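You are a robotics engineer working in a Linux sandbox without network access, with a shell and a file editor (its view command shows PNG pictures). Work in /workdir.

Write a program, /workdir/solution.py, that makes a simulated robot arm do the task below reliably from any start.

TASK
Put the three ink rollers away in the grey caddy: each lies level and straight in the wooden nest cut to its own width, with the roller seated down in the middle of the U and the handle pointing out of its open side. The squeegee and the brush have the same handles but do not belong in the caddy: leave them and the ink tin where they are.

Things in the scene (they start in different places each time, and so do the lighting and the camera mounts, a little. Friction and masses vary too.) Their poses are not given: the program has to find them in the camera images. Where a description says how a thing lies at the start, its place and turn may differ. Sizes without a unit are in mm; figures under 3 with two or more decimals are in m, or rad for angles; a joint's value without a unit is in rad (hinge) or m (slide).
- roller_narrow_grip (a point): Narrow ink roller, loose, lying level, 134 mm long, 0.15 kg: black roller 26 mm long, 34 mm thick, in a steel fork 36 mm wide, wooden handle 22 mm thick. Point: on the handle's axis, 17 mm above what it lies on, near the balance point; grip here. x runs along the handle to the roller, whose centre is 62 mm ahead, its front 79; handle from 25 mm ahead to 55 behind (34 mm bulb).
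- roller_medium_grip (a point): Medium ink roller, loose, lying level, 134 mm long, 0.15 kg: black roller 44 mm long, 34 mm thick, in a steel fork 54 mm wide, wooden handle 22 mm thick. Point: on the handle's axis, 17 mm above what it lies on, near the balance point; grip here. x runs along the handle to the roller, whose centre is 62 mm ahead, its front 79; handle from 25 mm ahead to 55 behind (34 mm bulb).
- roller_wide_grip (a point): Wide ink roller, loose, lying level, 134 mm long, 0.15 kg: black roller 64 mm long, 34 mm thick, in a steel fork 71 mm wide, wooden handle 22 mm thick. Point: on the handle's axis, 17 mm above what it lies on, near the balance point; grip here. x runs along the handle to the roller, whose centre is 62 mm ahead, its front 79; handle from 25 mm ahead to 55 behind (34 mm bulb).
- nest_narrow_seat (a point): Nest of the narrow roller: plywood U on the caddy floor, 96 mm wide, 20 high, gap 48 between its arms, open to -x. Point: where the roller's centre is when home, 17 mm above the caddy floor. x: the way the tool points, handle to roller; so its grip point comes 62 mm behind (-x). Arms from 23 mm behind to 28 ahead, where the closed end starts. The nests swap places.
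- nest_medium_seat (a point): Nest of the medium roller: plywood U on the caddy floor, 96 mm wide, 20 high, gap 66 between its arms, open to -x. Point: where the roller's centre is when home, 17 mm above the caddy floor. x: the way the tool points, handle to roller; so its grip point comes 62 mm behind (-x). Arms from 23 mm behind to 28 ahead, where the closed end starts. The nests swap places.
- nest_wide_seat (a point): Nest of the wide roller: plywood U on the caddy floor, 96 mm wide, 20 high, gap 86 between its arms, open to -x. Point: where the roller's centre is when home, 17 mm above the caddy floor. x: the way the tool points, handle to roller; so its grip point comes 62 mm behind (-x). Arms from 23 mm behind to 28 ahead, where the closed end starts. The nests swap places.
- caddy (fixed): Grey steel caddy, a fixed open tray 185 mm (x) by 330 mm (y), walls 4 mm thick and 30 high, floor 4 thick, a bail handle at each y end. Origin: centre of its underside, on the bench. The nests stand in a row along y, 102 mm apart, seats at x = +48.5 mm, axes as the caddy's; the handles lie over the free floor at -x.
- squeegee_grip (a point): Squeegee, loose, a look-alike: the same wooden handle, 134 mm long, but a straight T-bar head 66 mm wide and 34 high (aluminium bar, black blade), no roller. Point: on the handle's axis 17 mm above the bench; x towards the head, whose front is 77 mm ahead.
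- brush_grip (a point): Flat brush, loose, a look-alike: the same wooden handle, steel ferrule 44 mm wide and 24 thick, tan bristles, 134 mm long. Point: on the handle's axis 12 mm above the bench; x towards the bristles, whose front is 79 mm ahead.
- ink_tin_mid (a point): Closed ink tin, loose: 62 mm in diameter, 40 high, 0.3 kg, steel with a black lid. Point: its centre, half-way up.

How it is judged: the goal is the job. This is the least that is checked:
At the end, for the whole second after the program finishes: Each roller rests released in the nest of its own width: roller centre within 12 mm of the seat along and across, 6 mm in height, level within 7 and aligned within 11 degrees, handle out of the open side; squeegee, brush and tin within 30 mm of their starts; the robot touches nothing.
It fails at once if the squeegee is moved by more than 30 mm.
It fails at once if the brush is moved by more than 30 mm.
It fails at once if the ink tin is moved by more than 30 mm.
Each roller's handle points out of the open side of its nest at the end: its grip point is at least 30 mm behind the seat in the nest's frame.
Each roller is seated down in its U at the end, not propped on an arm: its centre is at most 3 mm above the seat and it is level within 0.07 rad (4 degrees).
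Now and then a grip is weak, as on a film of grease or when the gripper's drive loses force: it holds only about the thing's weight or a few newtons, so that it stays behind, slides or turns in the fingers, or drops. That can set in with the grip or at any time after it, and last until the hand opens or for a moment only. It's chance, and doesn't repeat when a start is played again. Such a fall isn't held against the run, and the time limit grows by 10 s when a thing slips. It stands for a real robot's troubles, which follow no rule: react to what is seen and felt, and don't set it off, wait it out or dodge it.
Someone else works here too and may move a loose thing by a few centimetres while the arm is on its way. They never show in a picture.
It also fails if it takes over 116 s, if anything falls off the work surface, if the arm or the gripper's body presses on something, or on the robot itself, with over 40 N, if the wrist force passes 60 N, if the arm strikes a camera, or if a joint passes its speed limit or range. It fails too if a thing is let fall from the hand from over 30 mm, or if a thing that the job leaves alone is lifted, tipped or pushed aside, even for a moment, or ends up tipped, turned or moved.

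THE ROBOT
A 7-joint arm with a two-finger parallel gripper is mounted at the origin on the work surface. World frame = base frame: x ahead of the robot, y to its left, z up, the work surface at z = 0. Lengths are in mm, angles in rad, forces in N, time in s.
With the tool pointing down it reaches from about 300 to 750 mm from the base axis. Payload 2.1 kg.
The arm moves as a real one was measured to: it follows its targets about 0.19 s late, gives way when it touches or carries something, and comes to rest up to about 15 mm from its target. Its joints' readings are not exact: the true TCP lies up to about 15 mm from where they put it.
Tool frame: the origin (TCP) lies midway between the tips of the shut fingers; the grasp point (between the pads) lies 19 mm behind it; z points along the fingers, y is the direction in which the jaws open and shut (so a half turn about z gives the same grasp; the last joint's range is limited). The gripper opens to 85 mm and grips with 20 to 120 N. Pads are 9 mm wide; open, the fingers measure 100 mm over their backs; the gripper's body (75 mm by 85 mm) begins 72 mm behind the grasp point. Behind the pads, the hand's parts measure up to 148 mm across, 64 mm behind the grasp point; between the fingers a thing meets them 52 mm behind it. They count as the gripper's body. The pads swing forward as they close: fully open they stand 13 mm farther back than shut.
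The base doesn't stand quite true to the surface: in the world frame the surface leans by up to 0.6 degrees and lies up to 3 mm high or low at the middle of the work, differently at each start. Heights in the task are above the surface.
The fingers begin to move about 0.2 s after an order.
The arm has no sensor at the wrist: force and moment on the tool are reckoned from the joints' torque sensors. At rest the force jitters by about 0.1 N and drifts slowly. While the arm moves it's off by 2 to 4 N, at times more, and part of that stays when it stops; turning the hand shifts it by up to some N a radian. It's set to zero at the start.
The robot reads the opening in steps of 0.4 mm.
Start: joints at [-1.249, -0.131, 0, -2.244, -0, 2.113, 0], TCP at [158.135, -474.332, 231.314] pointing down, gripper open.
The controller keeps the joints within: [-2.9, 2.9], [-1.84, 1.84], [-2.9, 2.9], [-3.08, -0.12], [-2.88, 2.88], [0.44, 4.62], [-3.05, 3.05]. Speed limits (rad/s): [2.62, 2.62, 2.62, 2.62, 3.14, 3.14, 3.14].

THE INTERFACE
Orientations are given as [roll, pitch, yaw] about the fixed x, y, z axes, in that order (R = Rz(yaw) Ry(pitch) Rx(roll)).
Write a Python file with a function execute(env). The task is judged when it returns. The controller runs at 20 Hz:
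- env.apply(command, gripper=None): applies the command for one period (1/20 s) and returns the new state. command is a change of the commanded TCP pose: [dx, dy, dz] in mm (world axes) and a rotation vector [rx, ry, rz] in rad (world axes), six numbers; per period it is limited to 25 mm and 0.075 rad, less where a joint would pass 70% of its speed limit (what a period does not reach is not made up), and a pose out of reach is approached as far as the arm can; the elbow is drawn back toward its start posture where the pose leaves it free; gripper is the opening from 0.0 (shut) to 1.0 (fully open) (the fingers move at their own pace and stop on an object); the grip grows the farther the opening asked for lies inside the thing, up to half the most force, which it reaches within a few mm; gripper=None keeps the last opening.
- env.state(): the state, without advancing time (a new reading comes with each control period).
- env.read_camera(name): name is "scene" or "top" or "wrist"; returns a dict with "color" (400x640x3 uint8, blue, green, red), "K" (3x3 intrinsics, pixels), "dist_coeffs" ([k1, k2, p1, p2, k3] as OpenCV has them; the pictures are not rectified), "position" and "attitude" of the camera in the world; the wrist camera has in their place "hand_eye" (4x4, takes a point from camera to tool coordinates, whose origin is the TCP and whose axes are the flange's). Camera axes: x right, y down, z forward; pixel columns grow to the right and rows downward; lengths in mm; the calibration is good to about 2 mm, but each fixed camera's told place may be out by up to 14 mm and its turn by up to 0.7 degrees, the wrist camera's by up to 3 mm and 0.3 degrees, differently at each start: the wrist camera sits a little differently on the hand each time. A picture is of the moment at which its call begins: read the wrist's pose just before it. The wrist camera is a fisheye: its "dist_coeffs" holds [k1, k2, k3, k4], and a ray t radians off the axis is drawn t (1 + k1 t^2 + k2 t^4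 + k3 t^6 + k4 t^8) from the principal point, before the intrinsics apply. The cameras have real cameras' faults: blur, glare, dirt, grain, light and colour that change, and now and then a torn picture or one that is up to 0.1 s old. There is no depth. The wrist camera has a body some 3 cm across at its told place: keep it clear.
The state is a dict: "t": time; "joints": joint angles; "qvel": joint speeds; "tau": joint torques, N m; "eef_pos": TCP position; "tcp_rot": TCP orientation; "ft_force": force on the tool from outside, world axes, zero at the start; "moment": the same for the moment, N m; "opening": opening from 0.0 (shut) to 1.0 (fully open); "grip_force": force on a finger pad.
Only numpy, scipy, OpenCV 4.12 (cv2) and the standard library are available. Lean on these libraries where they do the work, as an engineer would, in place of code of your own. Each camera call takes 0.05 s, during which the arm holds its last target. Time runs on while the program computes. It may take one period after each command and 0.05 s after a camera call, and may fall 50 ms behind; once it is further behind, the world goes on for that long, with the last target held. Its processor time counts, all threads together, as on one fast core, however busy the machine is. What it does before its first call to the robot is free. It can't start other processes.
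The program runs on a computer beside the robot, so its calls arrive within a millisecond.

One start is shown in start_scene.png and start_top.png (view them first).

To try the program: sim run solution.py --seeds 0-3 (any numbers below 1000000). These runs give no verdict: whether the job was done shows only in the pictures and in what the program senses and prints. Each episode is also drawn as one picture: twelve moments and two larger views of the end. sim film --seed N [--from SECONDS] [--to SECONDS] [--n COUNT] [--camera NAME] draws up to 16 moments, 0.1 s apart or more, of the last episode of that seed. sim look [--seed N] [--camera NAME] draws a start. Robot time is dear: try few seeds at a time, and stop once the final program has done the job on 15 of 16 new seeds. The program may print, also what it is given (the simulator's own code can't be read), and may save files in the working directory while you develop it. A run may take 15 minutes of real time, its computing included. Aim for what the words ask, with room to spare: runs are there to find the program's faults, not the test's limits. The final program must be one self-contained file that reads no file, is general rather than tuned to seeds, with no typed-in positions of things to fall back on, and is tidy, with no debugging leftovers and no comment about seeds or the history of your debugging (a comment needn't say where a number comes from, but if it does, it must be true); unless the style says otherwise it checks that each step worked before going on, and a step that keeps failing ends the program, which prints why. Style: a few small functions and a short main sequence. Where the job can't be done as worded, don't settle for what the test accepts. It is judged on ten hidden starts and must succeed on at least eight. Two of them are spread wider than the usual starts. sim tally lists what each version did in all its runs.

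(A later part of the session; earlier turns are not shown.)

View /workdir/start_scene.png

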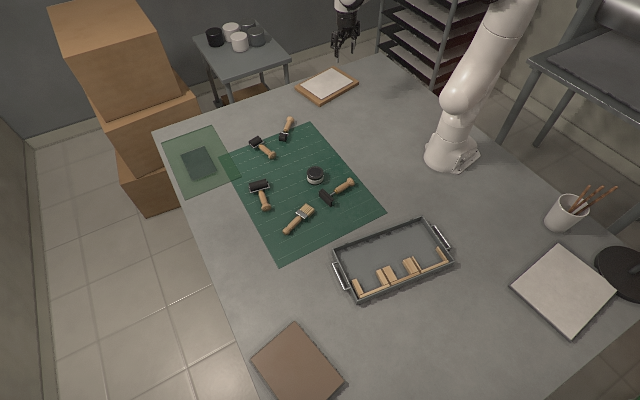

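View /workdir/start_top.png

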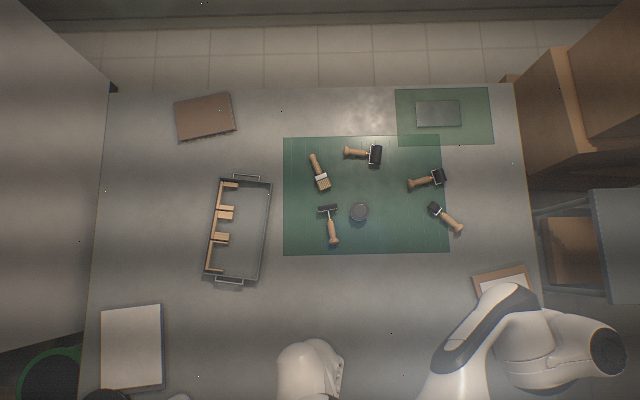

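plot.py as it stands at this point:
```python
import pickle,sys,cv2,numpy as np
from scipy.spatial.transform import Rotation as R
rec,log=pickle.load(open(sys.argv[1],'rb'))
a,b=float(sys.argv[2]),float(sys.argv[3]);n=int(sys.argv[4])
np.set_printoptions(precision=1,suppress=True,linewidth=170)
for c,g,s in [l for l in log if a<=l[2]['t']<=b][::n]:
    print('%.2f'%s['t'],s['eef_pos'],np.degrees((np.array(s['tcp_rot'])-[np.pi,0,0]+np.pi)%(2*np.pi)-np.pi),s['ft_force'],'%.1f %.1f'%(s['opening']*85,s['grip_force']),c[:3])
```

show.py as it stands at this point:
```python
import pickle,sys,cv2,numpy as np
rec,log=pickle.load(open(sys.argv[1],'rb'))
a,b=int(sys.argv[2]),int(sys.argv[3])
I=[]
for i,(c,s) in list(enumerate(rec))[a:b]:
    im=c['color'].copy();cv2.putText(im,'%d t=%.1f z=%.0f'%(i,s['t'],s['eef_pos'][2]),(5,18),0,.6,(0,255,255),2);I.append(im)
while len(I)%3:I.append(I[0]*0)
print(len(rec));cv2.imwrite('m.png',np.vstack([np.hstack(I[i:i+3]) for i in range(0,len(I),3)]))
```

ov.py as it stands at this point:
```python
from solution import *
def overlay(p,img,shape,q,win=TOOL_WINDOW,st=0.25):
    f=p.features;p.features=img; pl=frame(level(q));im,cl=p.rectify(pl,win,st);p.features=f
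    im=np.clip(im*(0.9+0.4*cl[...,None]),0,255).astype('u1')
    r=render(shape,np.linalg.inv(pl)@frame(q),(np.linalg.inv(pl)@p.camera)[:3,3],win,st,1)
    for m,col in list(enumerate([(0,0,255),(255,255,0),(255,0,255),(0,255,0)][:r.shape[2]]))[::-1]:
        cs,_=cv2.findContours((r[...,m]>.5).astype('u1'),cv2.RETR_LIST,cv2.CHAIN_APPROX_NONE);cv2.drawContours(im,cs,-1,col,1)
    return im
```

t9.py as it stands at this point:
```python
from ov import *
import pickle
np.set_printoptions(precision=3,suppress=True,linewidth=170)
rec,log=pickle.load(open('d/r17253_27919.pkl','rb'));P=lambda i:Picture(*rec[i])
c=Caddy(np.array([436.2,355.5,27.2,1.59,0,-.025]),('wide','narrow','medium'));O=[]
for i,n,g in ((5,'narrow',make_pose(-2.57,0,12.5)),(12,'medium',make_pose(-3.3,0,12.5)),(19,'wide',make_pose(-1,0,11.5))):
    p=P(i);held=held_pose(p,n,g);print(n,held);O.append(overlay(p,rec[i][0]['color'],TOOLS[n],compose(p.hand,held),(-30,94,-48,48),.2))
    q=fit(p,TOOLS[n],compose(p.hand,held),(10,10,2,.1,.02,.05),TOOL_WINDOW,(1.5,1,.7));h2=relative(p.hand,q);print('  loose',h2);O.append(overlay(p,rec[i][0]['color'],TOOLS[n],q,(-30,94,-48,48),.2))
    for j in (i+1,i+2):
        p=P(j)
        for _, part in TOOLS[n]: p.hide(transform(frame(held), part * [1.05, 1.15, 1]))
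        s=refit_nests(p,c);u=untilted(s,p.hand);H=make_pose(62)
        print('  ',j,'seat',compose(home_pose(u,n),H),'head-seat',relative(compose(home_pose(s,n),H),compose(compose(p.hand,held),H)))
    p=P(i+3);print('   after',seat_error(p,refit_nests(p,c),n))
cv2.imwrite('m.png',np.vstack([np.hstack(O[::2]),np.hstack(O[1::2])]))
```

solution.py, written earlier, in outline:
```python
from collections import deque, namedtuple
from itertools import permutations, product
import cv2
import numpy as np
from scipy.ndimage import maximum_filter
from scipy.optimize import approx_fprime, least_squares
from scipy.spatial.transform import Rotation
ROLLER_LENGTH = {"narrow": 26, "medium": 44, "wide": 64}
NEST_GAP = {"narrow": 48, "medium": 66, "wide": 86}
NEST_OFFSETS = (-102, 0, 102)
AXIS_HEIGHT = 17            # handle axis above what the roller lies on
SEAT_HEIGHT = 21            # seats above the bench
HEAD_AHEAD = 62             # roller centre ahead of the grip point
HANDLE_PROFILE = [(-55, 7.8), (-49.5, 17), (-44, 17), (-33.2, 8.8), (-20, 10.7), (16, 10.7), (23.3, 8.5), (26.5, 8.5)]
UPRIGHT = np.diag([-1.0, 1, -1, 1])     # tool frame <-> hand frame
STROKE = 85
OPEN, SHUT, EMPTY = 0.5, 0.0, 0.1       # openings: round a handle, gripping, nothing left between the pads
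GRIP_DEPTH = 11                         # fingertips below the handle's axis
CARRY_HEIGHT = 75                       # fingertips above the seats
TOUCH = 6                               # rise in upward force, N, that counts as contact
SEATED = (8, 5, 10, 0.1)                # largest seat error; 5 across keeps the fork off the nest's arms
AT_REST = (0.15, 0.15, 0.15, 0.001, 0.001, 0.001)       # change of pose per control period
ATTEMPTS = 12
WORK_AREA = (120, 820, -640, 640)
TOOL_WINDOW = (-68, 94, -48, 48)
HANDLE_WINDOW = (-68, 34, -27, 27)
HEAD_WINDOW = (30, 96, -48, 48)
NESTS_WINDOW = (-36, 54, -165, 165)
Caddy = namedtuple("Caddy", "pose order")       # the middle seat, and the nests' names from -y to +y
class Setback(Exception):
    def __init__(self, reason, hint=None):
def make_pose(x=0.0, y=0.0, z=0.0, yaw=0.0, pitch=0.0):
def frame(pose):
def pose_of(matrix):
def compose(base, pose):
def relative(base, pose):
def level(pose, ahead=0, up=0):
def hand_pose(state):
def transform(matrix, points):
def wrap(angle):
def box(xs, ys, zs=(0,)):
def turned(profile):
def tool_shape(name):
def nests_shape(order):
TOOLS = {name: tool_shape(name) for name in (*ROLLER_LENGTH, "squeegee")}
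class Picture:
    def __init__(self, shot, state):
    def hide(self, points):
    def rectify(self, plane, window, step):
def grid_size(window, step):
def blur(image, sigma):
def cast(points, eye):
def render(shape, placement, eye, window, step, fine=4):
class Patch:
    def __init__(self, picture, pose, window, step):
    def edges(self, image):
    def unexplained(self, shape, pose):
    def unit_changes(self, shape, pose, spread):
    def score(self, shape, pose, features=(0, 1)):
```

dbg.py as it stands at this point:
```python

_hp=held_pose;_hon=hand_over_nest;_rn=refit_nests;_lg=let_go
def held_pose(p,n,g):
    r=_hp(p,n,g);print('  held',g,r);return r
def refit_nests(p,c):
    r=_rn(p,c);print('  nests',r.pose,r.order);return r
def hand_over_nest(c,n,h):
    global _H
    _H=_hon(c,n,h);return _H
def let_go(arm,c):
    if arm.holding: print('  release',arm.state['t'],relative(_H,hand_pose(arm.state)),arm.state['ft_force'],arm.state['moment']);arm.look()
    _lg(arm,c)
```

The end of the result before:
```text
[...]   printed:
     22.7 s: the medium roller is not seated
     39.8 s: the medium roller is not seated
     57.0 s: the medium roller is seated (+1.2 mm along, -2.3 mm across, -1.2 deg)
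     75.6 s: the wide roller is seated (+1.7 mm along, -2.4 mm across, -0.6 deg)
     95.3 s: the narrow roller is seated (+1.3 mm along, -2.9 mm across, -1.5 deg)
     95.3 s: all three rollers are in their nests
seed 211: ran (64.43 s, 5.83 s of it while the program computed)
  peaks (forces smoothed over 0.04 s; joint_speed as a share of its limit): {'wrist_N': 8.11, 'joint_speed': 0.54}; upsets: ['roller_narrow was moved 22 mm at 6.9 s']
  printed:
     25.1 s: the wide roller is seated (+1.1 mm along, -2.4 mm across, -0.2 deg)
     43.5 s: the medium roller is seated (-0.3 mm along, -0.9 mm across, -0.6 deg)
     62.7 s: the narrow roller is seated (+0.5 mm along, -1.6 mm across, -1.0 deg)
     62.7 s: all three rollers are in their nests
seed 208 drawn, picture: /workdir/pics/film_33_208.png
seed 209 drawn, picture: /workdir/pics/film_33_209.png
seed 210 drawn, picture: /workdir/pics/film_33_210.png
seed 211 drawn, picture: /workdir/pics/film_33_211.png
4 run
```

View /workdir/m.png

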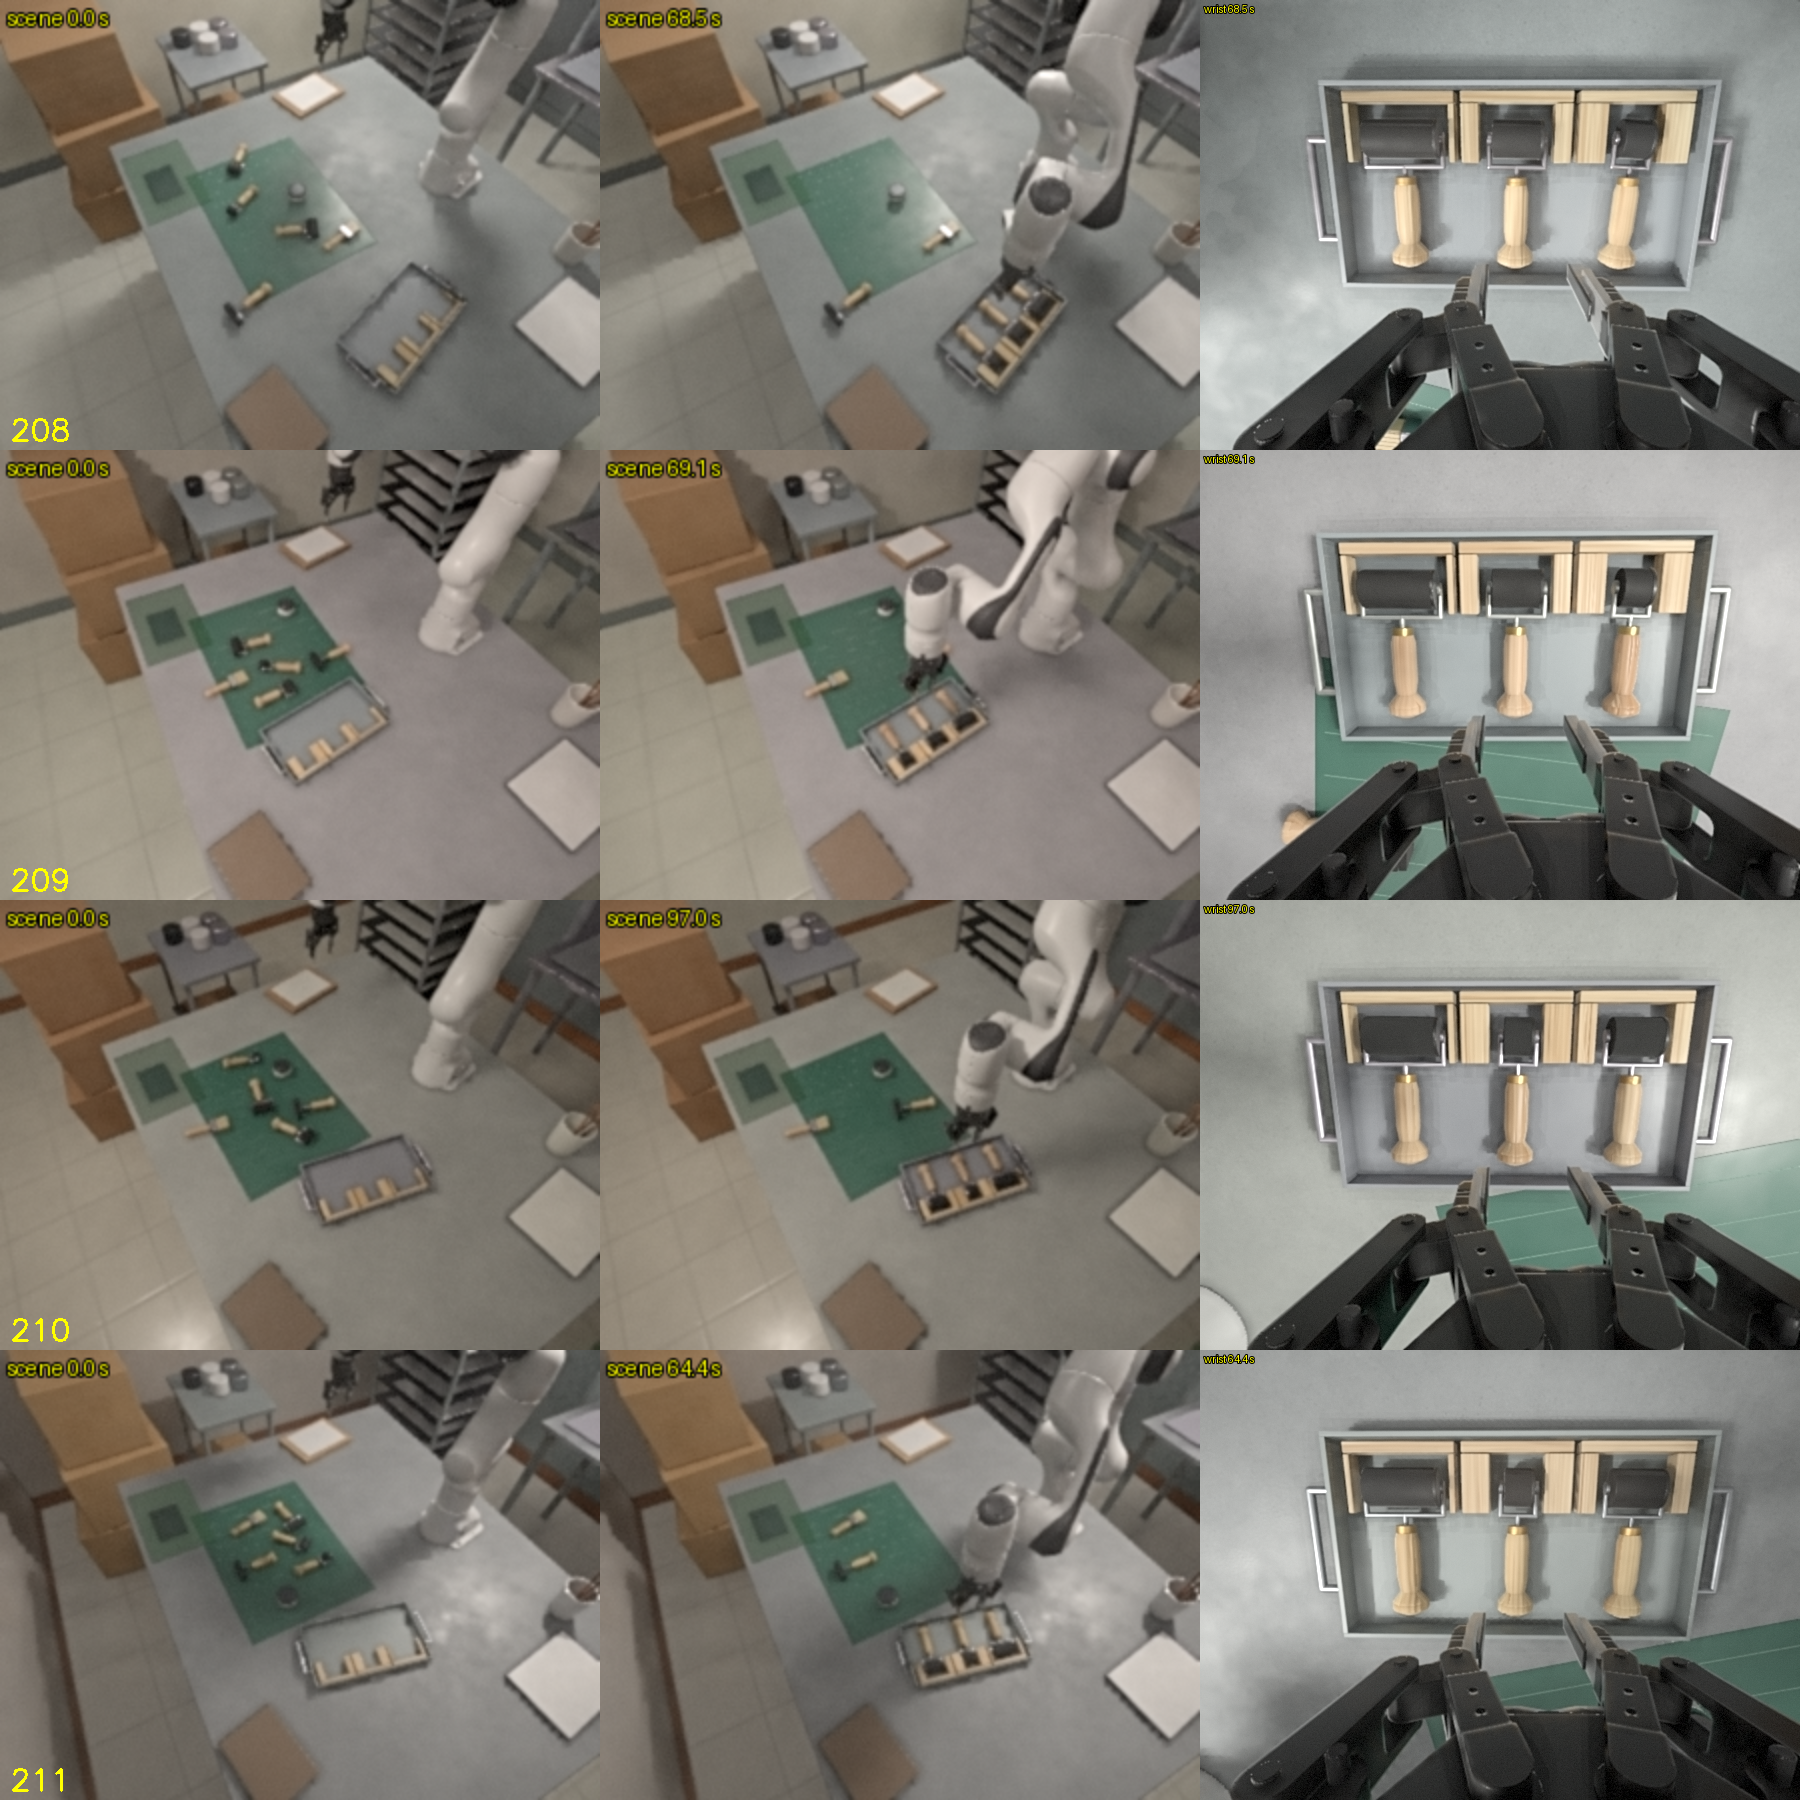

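```bash
cd /workdir; sim film --seed 210 --from 15 --to 22.6 --n 16 --camera wrist; sim film --seed 210 --from 29 --to 39.8 --n 16 --camera wrist
```

View /workdir/pics/part_3_210.png

View /workdir/pics/part_4_210.png

```text
picture: /workdir/pics/part_3_210.png
picture: /workdir/pics/part_4_210.png
```

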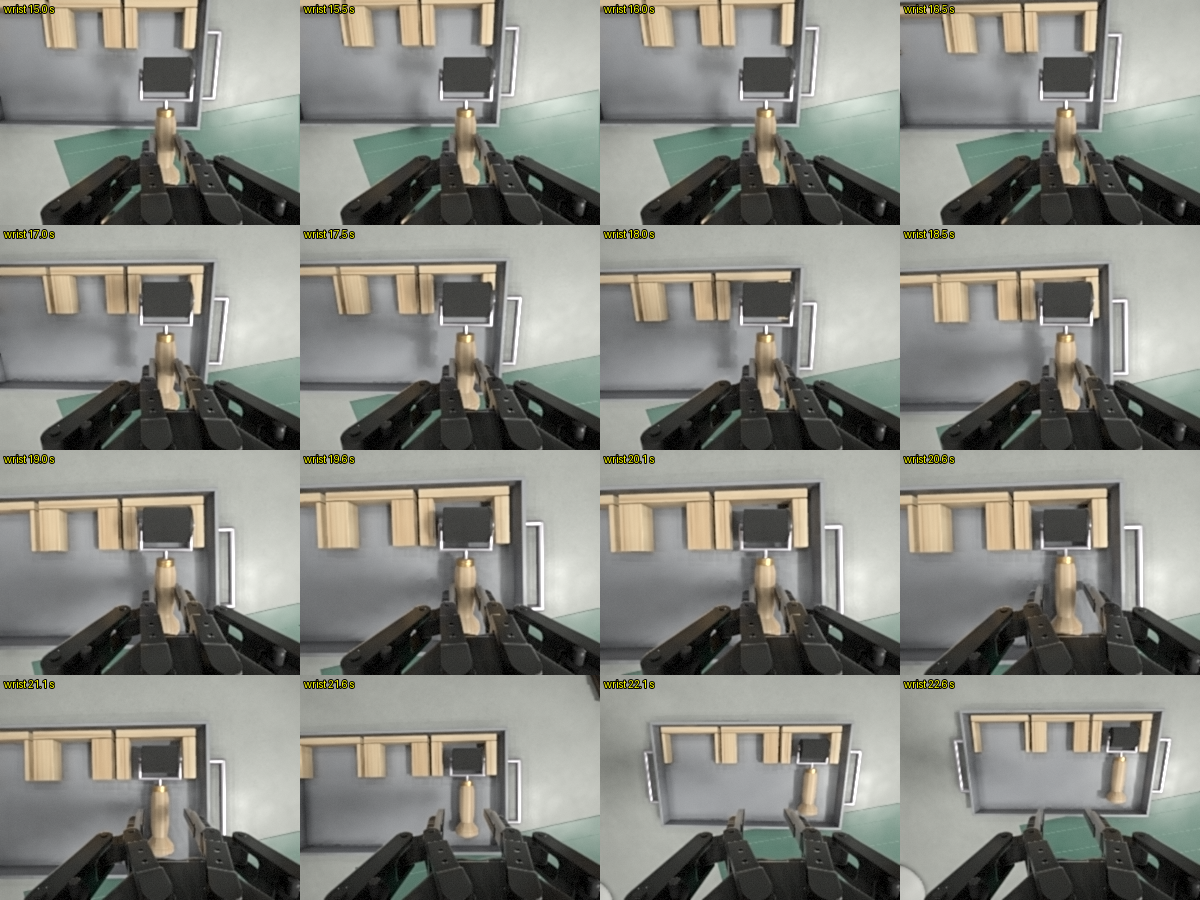

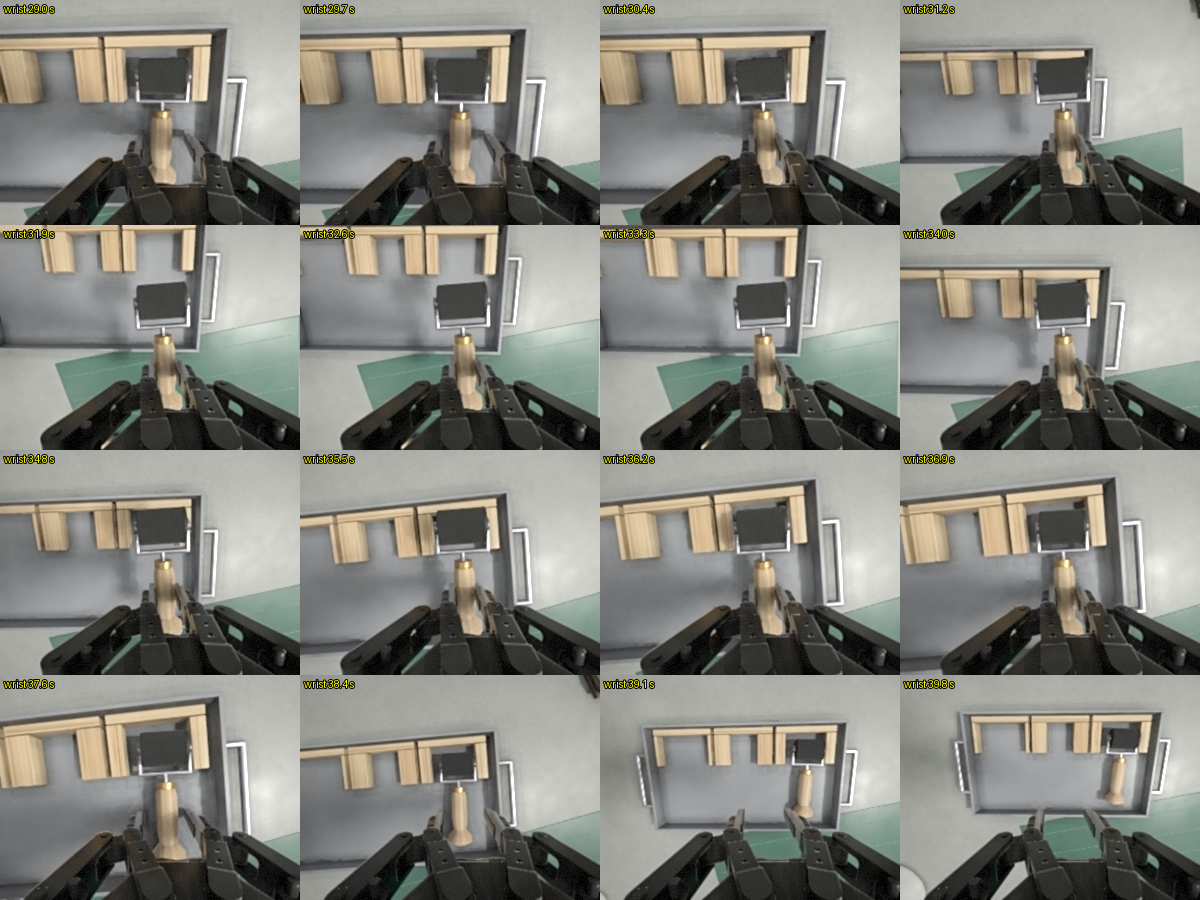

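```bash
cd /workdir; sed -i 's/^_hp=held_pose/_H=np.zeros(6);_hp=held_pose/' dbg.py; cat >> dbg.py <<'E'
_cs=check_seats;_k=[0]
class _Stop(Exception):pass
def check_seats(arm,n,p):
    _k[0]+=1
    try:_cs(arm,n,p)
    finally:
        if _k[0]>=2: raise _Stop()
_se=seat_error
def seat_error(p,c,n):
    r=_se(p,c,n);print('  seat',n,r);return r
_ex0=execute
def execute(env):
    try:_ex0(env)
    except _Stop:pass
E
cat solution.py dbg.py recorder.py > dev.py; sim run dev.py --seeds 210
```

```text
seed 210: ran (42.47 s, 4.22 s of it while the program computed)
  peaks (forces smoothed over 0.04 s; joint_speed as a share of its limit): {'wrist_N': 18.99, 'joint_speed': 0.48}
  printed:
      held [ 3.04  0.   11.82  0.    0.03  0.  ] [ 5.04 -2.   11.67  0.02  0.21  0.01]
      nests [464.24 244.06  19.25   1.37   0.02  -0.02] ('medium', 'narrow', 'wide')
      release 20.0167 [ 2.57 -4.57 -3.03  0.   -0.01 -0.01] [-1.64 -0.93  9.41] [0.24 0.03 0.04]
      nests [466.25 245.74  22.07   1.37   0.01  -0.03] ('medium', 'narrow', 'wide')
      seat medium [ 2.78 -6.45  2.13 -0.01]
     23.2 s: the medium roller is not seated
      held [ 0.8   0.   11.34  0.    0.    0.  ] [ 1.97 -2.39 11.17  0.12  0.02 -0.02]
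      nests [463.93 244.31  19.29   1.37   0.02  -0.02] ('medium', 'narrow', 'wide')
      release 37.6667 [ 0.82 -0.6   0.28 -0.   -0.   -0.  ] [-1.87 -2.82  6.55] [-0.09  0.26 -0.4 ]
      nests [466.37 246.04  22.03   1.37   0.02  -0.03] ('medium', 'narrow', 'wide')
      seat medium [ 1.37 -2.33  1.28 -0.02]
     40.8 s: the medium roller is seated (+1.4 mm along, -2.3 mm across, -1.2 deg)
    d/r18257_30120.pkl
seed 210 drawn, picture: /workdir/pics/film_34_210.png
1 run
```

```bash
cd /workdir; python3 plot.py d/r18257_30120.pkl 16 20.6 2; python3 show.py d/r18257_30120.pkl 4 16; cp m.png m2.png; cat > t9.py <<'E'
from ov import *
import pickle
np.set_printoptions(precision=3,suppress=True,linewidth=170)
rec,log=pickle.load(open('d/r18257_30120.pkl','rb'));P=lambda i:Picture(*rec[i]);O=[]
for i,n,g in ((5,'medium',make_pose(3.04,0,11.82,0,.03)),(12,'medium',make_pose(.8,0,11.3))):
    p=P(i);held=held_pose(p,n,g);print(n,held);O.append(overlay(p,rec[i][0]['color'],TOOLS[n],compose(p.hand,held),(-30,94,-48,48),.2))
cv2.imwrite('m.png',np.hstack(O))
E
python3 t9.py
```

View /workdir/m2.png

View /workdir/m.png

```text
16.00 [540.7  99.5  99.5] [  -0.     0.2 -101.8] [ 0.4 -0.6 -1.7] 19.3 37.2 [ 1.1  5.6 -2.1]
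16.10 [539.9 103.8  99.4] [  -0.1    0.2 -101.8] [ 0.2 -2.1 -0.7] 19.3 37.2 [ 1.4  6.7 -2.7]
16.20 [537.7 112.4  98.1] [  -0.2    0.1 -101.8] [-0.9 -2.6 -0.7] 19.3 37.2 [ 1.8  6.6 -3. ]
16.30 [535.8 124.8  95. ] [  -0.4    0.1 -101.8] [-1.5 -2.2 -0.3] 19.3 37.2 [ 2.   5.3 -2.6]
16.40 [536.5 138.9  90.5] [  -0.5    0.2 -101.7] [-1.6 -1.5 -1.7] 19.3 37.2 [ 1.8  2.6 -1.7]
16.50 [539.1 150.9  85.4] [  -0.5    0.2 -101.6] [-0.7 -1.5 -0.9] 19.3 37.2 [ 3.1 -0.5 -1.3]
16.60 [542.7 157.7  80.5] [  -0.5    0.2 -101.5] [-0.9 -0.7 -0.7] 19.3 37.2 [ 1.3 -0.6 -0.2]
16.70 [547.2 159.4  77. ] [  -0.4    0.1 -101.5] [-1.3 -1.  -0.8] 19.3 37.2 [0. 0. 0.]
16.80 [550.9 158.3  75.1] [  -0.4    0.1 -101.6] [-1.  -2.1 -1.2] 19.3 37.2 [0. 0. 0.]
16.90 [553.2 157.2  74.6] [  -0.3    0.1 -101.7] [-0.8 -1.9 -1.3] 19.3 37.2 [0. 0. 0.]
17.00 [554.2 156.7  74.8] [  -0.2    0.1 -101.8] [-1.1 -2.1 -1.2] 19.3 37.2 [0. 0. 0.]
17.10 [554.5 156.6  75. ] [  -0.2    0.1 -101.8] [-1.4 -1.7 -1.2] 19.3 37.2 [0. 0. 0.]
17.47 [554.6 156.4  75.1] [  -0.2    0.1 -101.8] [-1.4 -1.5 -1.1] 19.3 37.2 [-0.8  0.8 -2.2]
17.57 [556.6 157.3  75.2] [   0.1    0.4 -101.9] [-1.3 -1.4 -0.4] 19.3 37.2 [-1.   1.  -3.5]
17.67 [559.9 162.8  73. ] [   0.5    3.2 -102.2] [ 0.1 -2.  -0.2] 19.3 37.2 [-1.3  0.4 -2.6]
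17.77 [559.6 166.3  66.8] [   0.5    7.2 -102.4] [-0.4 -0.9  0.1] 19.3 37.2 [-2.7 -2.  -1.7]
17.87 [556.1 160.7  59.2] [   0.2    9.5 -102.6] [-0.9 -0.9 -1.7] 19.3 37.2 [-1.   0.1 -0.8]
17.97 [551.8 153.1  53.5] [  -0.2   10.1 -102.6] [-1.  -1.8 -2.1] 19.3 37.2 [ 0.1  2.6 -0.4]
18.07 [549.8 152.4  51.2] [  -0.3   10.5 -102.6] [-0.5 -2.  -2. ] 19.3 37.2 [ 0.2  2.3 -0.8]
18.17 [549.3 158.4  51.2] [  -0.1   11.2 -102.5] [-0.3 -2.2 -0.6] 19.3 37.2 [-0.1  0.1 -1.6]
18.27 [548.7 164.9  51.4] [   0.    11.8 -102.3] [-0.4 -0.6 -1.7] 19.3 37.2 [-0.  -1.3 -2.1]
18.37 [547.8 167.4  50.2] [   0.1   11.9 -102.2] [-0.4 -1.3 -0.7] 19.3 37.2 [ 0.3 -1.2 -2.3]
18.47 [547.4 166.4  47.3] [   0.1   11.9 -102.2] [ 0.1 -1.  -0.5] 19.3 37.2 [ 0.3 -0.4 -2.1]
18.57 [547.4 164.5  43.1] [   0.1   11.9 -102.2] [ 0.2 -0.2 -0.2] 19.3 37.2 [ 0.2 -0.1 -1.8]
18.67 [547.5 162.7  38.3] [   0.    11.9 -102.3] [ 1.2 -0.2  0. ] 19.3 37.2 [ 0.2  0.1 -1.5]
18.77 [547.3 161.7  33.7] [  -0.    11.8 -102.3] [-0.5 -0.7 -0.4] 19.3 37.2 [ 0.2  0.2 -1.3]
18.87 [547.  161.3  29.9] [  -0.    11.8 -102.3] [-0.1 -0.4 -0.2] 19.3 37.2 [ 0.3  0.2 -1.2]
18.97 [546.9 161.   27. ] [  -0.    11.8 -102.3] [ 0.  -0.8 -0.7] 19.3 37.2 [ 0.3  0.2 -1.3]
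19.07 [546.9 160.7  24.7] [  -0.    11.7 -102.3] [-0.9 -0.7 -0. ] 19.3 37.2 [ 0.3  0.3 -1.5]
19.17 [547.  160.5  22.4] [   0.    11.7 -102.3] [-1.1 -0.7 -1.2] 19.3 37.2 [ 0.3  0.3 -1.6]
19.27 [547.  160.4  19.9] [   0.    11.7 -102.3] [ 0.1 -0.8 -1. ] 19.3 37.2 [ 0.3  0.3 -1.6]
19.37 [547.1 160.8  17.2] [   0.1   11.8 -102.3] [-0.3 -0.9 -0. ] 19.3 37.0 [ 0.3  0.3 -1.7]
19.47 [547.5 161.5  14.3] [   0.    11.8 -102.3] [ 0.3 -1.1 -0.1] 19.3 36.9 [ 0.2  0.1 -1.7]
19.57 [548.7 162.3  12.6] [   0.1   11.9 -102.3] [-0.3 -1.3  3.4] 19.3 37.8 [ 0.1 -0.  -1.7]
19.67 [550.3 162.9  12.6] [   0.3   12.  -102.3] [-1.4 -1.4  4.5] 19.3 37.2 [-0.4 -0.1 -2.6]
19.77 [551.2 163.2  11.9] [   0.3   12.  -102.2] [-1.5 -1.9  5.2] 19.3 37.2 [-0.5 -0.1 -3. ]
19.87 [551.2 163.4   9.3] [   0.4   12.  -102.2] [-0.5 -0.9  5.7] 19.3 37.2 [-0.3 -0.2 -2.9]
19.97 [553.3 164.    7.4] [   0.8   12.1 -102.2] [-0.2 -0.3  7.1] 19.7 32.5 [ 0.   0.  13.5]
20.07 [554.3 164.9   7.6] [   0.9   12.2 -102.1] [-1.9 -1.1  5.6] 19.7 32.8 [-1.7 -0.7 -2.2]
20.17 [554.2 164.9   7.5] [   0.9   12.2 -102.1] [-1.6 -1.3  7.5] 19.7 33.7 [-0.9 -0.4 -0.9]
20.27 [554.2 164.9   7.4] [   0.8   12.2 -102.1] [-1.7 -1.2  8.2] 19.7 34.1 [0. 0. 0.]
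20.52 [554.2 164.9   7.4] [   0.8   12.2 -102.1] [-1.7 -1.2  8.3] 19.7 34.2 [0. 0. 0.]
16
medium [ 5.032 -2.398 11.35   0.022  0.204  0.009]
medium [ 2.006 -2.564 10.969  0.122  0.02  -0.021]
```

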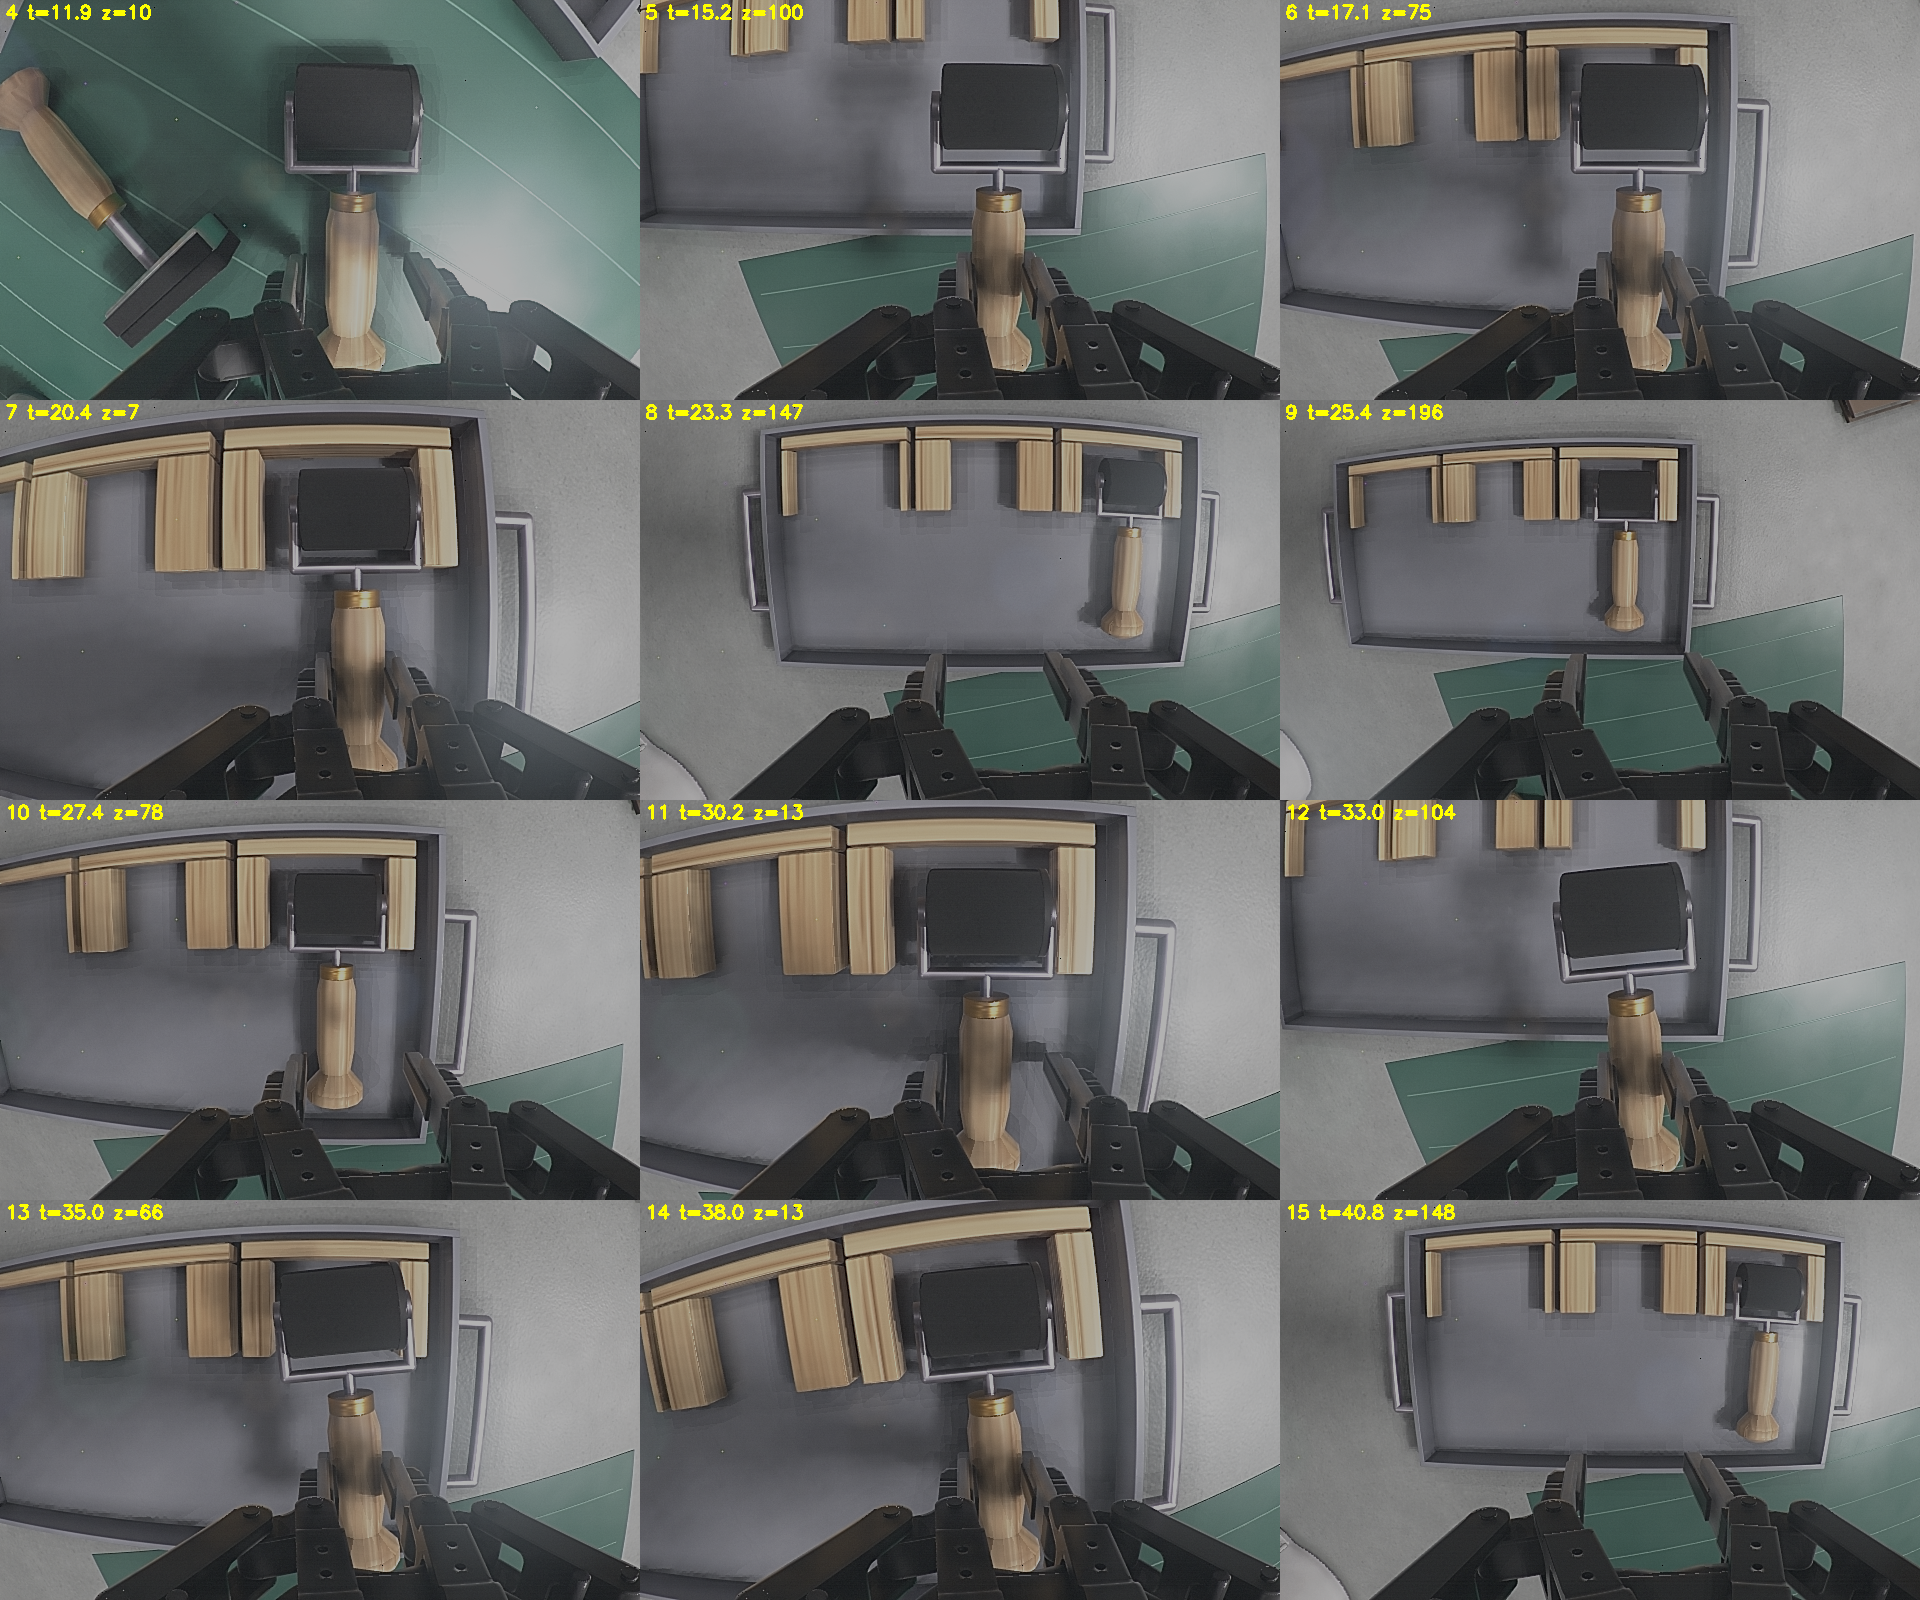

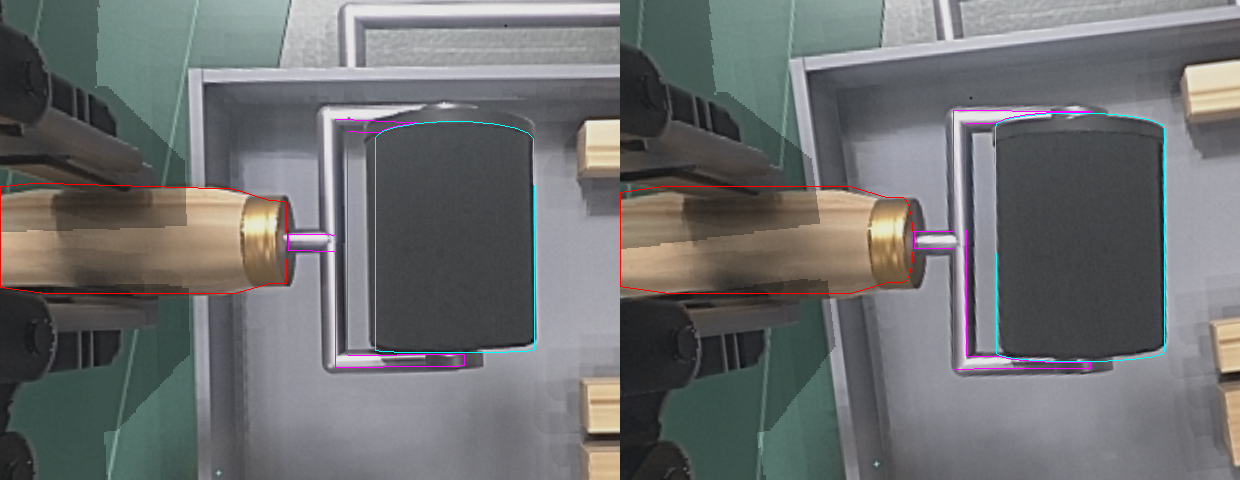

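```bash
cd /workdir; cat > t10.py <<'E'
from solution import *
import solution,pickle,glob,sys
from multiprocessing import Pool
np.set_printoptions(precision=2,suppress=True,linewidth=170)
def hp(picture,name,gripped,sp):
    shape = TOOLS[name]
    patch = Patch(picture, compose(picture.hand, gripped), TOOL_WINDOW, 1.5)
    fine = Patch(picture, compose(picture.hand, gripped), TOOL_WINDOW, .8)
    score=lambda held,p=patch:p.score(shape, compose(picture.hand, held))
    def best(trials, spread,steps):
        start = compose(picture.hand, max(trials, key=score))
        return relative(picture.hand, fit(picture, shape, start, spread, TOOL_WINDOW, steps))
    steady = best([make_pose(gripped[0],y,gripped[2],yaw,gripped[4]) for y, yaw in product((-4,-2,0,2,4), np.arange(-.24,.25,.03))], (4, 4, 1, 0.03, 0.02, 0.03),sp)
    slipped = best([make_pose(x, *steady[1:4], pitch) for x, pitch in product(range(-30, 31, 3), np.arange(-1.2, 1.3, 0.2))], (4, 3, 1.5, 0.05, 0.15, 0.03),sp)
    return '%s %.2f %.2f | %s ratio %.2f fine %.2f'%(steady[:5],score(steady),score(steady,fine),slipped[:5],score(slipped)/score(steady),score(slipped,fine)/score(steady,fine))
def job(f):
    rec,_=pickle.load(open(f,'rb'));out=[]
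    for i,r in enumerate(rec):
        if r[1]['opening']<.3 and rec[i-1][1]['opening']>.4 and r[1]['eef_pos'][2]>85:
            p=Picture(*rec[i-1])
            if p.hand[2]>40: n,g='medium',make_pose(0,0,11)
            else:
                _,n,q=identify(p,compose(p.hand,make_pose(0,0,11)),list(ROLLER_LENGTH))
                p2=Picture(*r);n=identify(p2,compose(p2.hand,make_pose(0,-1,11)),list(ROLLER_LENGTH))[1]
                q=fit(p,TOOLS[n],compose(p.hand,make_pose(0,0,11)),(10,10,2,.2,.02,.05),TOOL_WINDOW,(3,2,1));h=relative(p.hand,q);g=make_pose(h[0],0,*h[2:5])
            for sp in ((2,1,.7),(1.2,.7)): out.append('%s %2d %-6s '%(f[3:8],i,n)+hp(Picture(*r),n,g,sp))
    return out
if __name__=='__main__':
    for o in Pool(4).map(job,sys.argv[1:]):print('\n'.join(o))
E
OMP_NUM_THREADS=1 OPENBLAS_NUM_THREADS=1 python3 t10.py d/r158* d/r162* d/r166* d/r172* d/r182*
```

```text
15863  5 medium [-1.71 -0.43 11.67 -0.01  0.01] 0.34 0.22 | [-1.73 -1.88 12.31  0.01  0.11] ratio 0.97 fine 0.81
15863  5 medium [-1.65 -0.63 11.69 -0.01  0.01] 0.34 0.22 | [-1.67 -1.87 12.49  0.01  0.1 ] ratio 0.98 fine 0.83
15863 11 narrow [-1.62 -0.81 10.66 -0.02  0.01] 0.37 0.26 | [-1.71 -1.82 11.12 -0.01  0.07] ratio 0.99 fine 0.93
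15863 11 narrow [-1.59 -1.14 10.59 -0.02  0.01] 0.36 0.26 | [-1.7  -1.21 10.61 -0.02  0.05] ratio 1.02 fine 1.03
15863 17 wide   [ 0.58 -0.91 11.47 -0.01  0.03] 0.33 0.30 | [ 0.53 -1.2  12.03 -0.    0.07] ratio 1.00 fine 1.01
15863 17 wide   [ 0.59 -0.96 11.25 -0.01  0.02] 0.33 0.29 | [ 0.49 -1.11 12.24 -0.01  0.07] ratio 1.00 fine 1.02
16210  5 narrow [ 2.21 -0.91 10.78 -0.01  0.02] 0.30 0.20 | [ 2.2  -2.01 11.48  0.    0.07] ratio 0.98 fine 0.95
16210  5 narrow [ 2.17 -0.76 10.61 -0.01  0.01] 0.30 0.20 | [ 2.31 -1.69 10.74  0.    0.09] ratio 0.95 fine 0.96
16210 11 medium [ 1.25 -1.07 11.06 -0.02  0.01] 0.34 0.24 | [ 1.17 -1.24 12.52 -0.02  0.07] ratio 1.01 fine 1.00
16210 11 medium [ 1.09 -1.18 10.68 -0.02  0.01] 0.35 0.25 | [ 1.11 -1.49 11.15 -0.01  0.02] ratio 0.99 fine 0.98
16210 17 wide   [ 1.66 -0.98 11.81 -0.01  0.01] 0.45 0.32 | [ 1.67 -1.45 13.11 -0.    0.08] ratio 0.98 fine 1.01
16210 17 wide   [ 1.68 -0.77 11.79 -0.01  0.02] 0.45 0.33 | [ 1.69 -1.3  12.91 -0.    0.09] ratio 0.97 fine 0.96
16216  5 narrow [-0.83 -1.45 11.45  0.03  0.02] 0.26 0.22 | [-0.87 -3.15 12.41  0.05  0.13] ratio 1.00 fine 0.88
16216  5 narrow [-0.84 -2.44 11.67  0.04  0.03] 0.25 0.20 | [-0.64 -3.41 12.82  0.06  0.18] ratio 0.99 fine 0.82
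16216 11 wide   [ 0.91 -0.89 10.81  0.01  0.02] 0.34 0.24 | [ 0.68 -0.6  11.16  0.01  0.05] ratio 1.09 fine 1.06
16216 11 wide   [ 0.81 -1.23 10.87  0.01  0.02] 0.36 0.23 | [ 0.87 -0.88 12.18  0.01  0.08] ratio 0.97 fine 1.09
16216 17 medium [-2.12 -1.49 11.75  0.   -0.01] 0.32 0.23 | [-2.14 -1.75 12.86  0.01  0.02] ratio 0.99 fine 0.97
16216 17 medium [-2.15 -0.86 11.63  0.   -0.01] 0.33 0.23 | [-2.2  -1.37 12.34  0.01  0.02] ratio 0.96 fine 0.97
16217  5 narrow [-0.87 -4.09 11.67  0.03  0.03] 0.20 0.20 | [-0.68 -4.78 12.48  0.04  0.11] ratio 1.07 fine 1.12
16217  5 narrow [-0.88 -3.31 11.88  0.02  0.03] 0.20 0.19 | [-0.63 -4.64 12.37  0.03  0.11] ratio 1.04 fine 1.18
16217 11 medium [-2.25 -3.11 10.11  0.01  0.01] 0.32 0.30 | [-2.24 -3.34  9.16  0.01  0.04] ratio 1.02 fine 1.02
16217 11 medium [-2.07 -2.98  9.99  0.    0.02] 0.33 0.29 | [-2.38 -3.42  7.3   0.01 -0.02] ratio 1.01 fine 1.09
16217 17 wide   [ 2.24 -2.9   9.98 -0.    0.02] 0.32 0.19 | [ 2.3  -3.67  9.78  0.    0.04] ratio 0.95 fine 0.98
16217 17 wide   [ 2.19 -2.65  9.91 -0.    0.03] 0.32 0.18 | [ 2.15 -3.5   9.76  0.    0.04] ratio 0.94 fine 1.02
16260  8 wide   [ 0.84 -1.02  9.69  0.01  0.04] 0.60 0.42 | [ 1.08 -1.75  8.99  0.01  0.08] ratio 0.92 fine 0.98
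16260  8 wide   [ 0.66 -1.02 10.25  0.01  0.04] 0.60 0.42 | [ 1.03 -1.64  8.57  0.01  0.05] ratio 0.93 fine 1.00
16260 16 medium [ 0.03 -1.23 12.08 -0.    0.01] 0.45 0.32 | [-0.11 -1.39 12.    0.01  0.01] ratio 0.97 fine 1.00
16260 16 medium [-0.04 -1.54 11.49  0.    0.01] 0.45 0.32 | [ 0.   -2.18 11.48  0.01  0.01] ratio 0.97 fine 0.98
16260 24 narrow [-1.89 -4.14 12.64  0.06  0.02] 0.32 0.24 | [-1.67 -3.82 13.73  0.05  0.12] ratio 1.09 fine 1.08
16260 24 narrow [-1.87 -3.96 12.33  0.06  0.02] 0.32 0.24 | [-1.85 -3.85 13.27  0.05  0.1 ] ratio 1.10 fine 1.08
16603  5 wide   [-2.45 -0.33 12.27  0.01  0.01] 0.46 0.40 | [-2.45 -0.24 13.49  0.01  0.04] ratio 0.99 fine 1.01
16603  5 wide   [-1.73  0.97 11.21 -0.    0.01] 0.57 0.31 | [-1.71  0.26 10.48  0.    0.03] ratio 0.99 fine 0.96
16603 11 wide   [ 1.3  -1.02 11.61  0.01 -0.02] 0.51 0.28 | [ 1.4  -1.39 11.19  0.02 -0.05] ratio 0.97 fine 1.02
16603 11 wide   [ 1.32 -1.02 11.86  0.01 -0.02] 0.51 0.28 | [ 1.16 -2.42 12.23  0.04 -0.03] ratio 0.91 fine 1.00
16603 16 medium [ 4.82 -0.75 10.84  0.05  0.  ] 0.10 0.04 | [ 1.73 -4.29 11.2   0.09 -0.37] ratio 1.85 fine 2.88
16603 16 medium [ 5.02 -0.69 10.84  0.05 -0.  ] 0.10 0.04 | [ 1.8  -4.73 11.56  0.09 -0.37] ratio 1.92 fine 2.71
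16603 22 narrow [-0.97 -1.46 11.84  0.06  0.02] 0.33 0.20 | [-0.24 -1.06 11.06  0.05  0.09] ratio 1.15 fine 0.91
16603 22 narrow [-0.83 -1.15 11.09  0.06  0.01] 0.35 0.20 | [ 0.4  -1.13 10.6   0.06  0.16] ratio 1.02 fine 0.75
17253  5 narrow [-2.68 -3.31 11.58 -0.01  0.03] 0.40 0.29 | [-2.68 -4.98 12.01  0.01  0.07] ratio 0.96 fine 0.92
17253  5 narrow [-2.49 -2.93 11.01 -0.02  0.02] 0.41 0.30 | [-1.88 -3.72 10.08 -0.01  0.09] ratio 1.03 fine 0.84
17253 12 medium [-2.93 -2.91 12.84 -0.03  0.01] 0.42 0.29 | [-2.97 -3.45 13.16 -0.02  0.01] ratio 0.97 fine 0.97
17253 12 medium [-2.91 -3.28 12.58 -0.02  0.01] 0.41 0.28 | [-2.92 -3.82 13.23 -0.01  0.01] ratio 0.98 fine 0.98
17253 19 wide   [-0.74 -3.42 11.89  0.01  0.02] 0.28 0.23 | [-0.68 -4.57 12.72  0.02  0.06] ratio 0.97 fine 0.90
17253 19 wide   [-0.82 -3.65 12.21  0.01  0.03] 0.28 0.23 | [-0.78 -3.65 12.7   0.01  0.06] ratio 0.98 fine 1.03
18257  5 medium [ 3.13 -2.82 11.27  0.02  0.03] 0.18 0.15 | [ 5.14 -2.95 11.62  0.03  0.22] ratio 1.27 fine 0.90
18257  5 medium [ 3.13 -2.93 11.36  0.02  0.04] 0.18 0.15 | [ 5.03 -2.46 11.5   0.03  0.2 ] ratio 1.28 fine 0.97
18257 12 medium [ 2.04 -2.76 10.75  0.12  0.02] 0.23 0.21 | [ 3.4  -2.45 10.39  0.12  0.15] ratio 1.08 fine 0.73
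18257 12 medium [ 1.98 -2.81 10.57  0.13  0.02] 0.23 0.21 | [ 3.36 -2.35 10.43  0.12  0.15] ratio 1.09 fine 0.75
```

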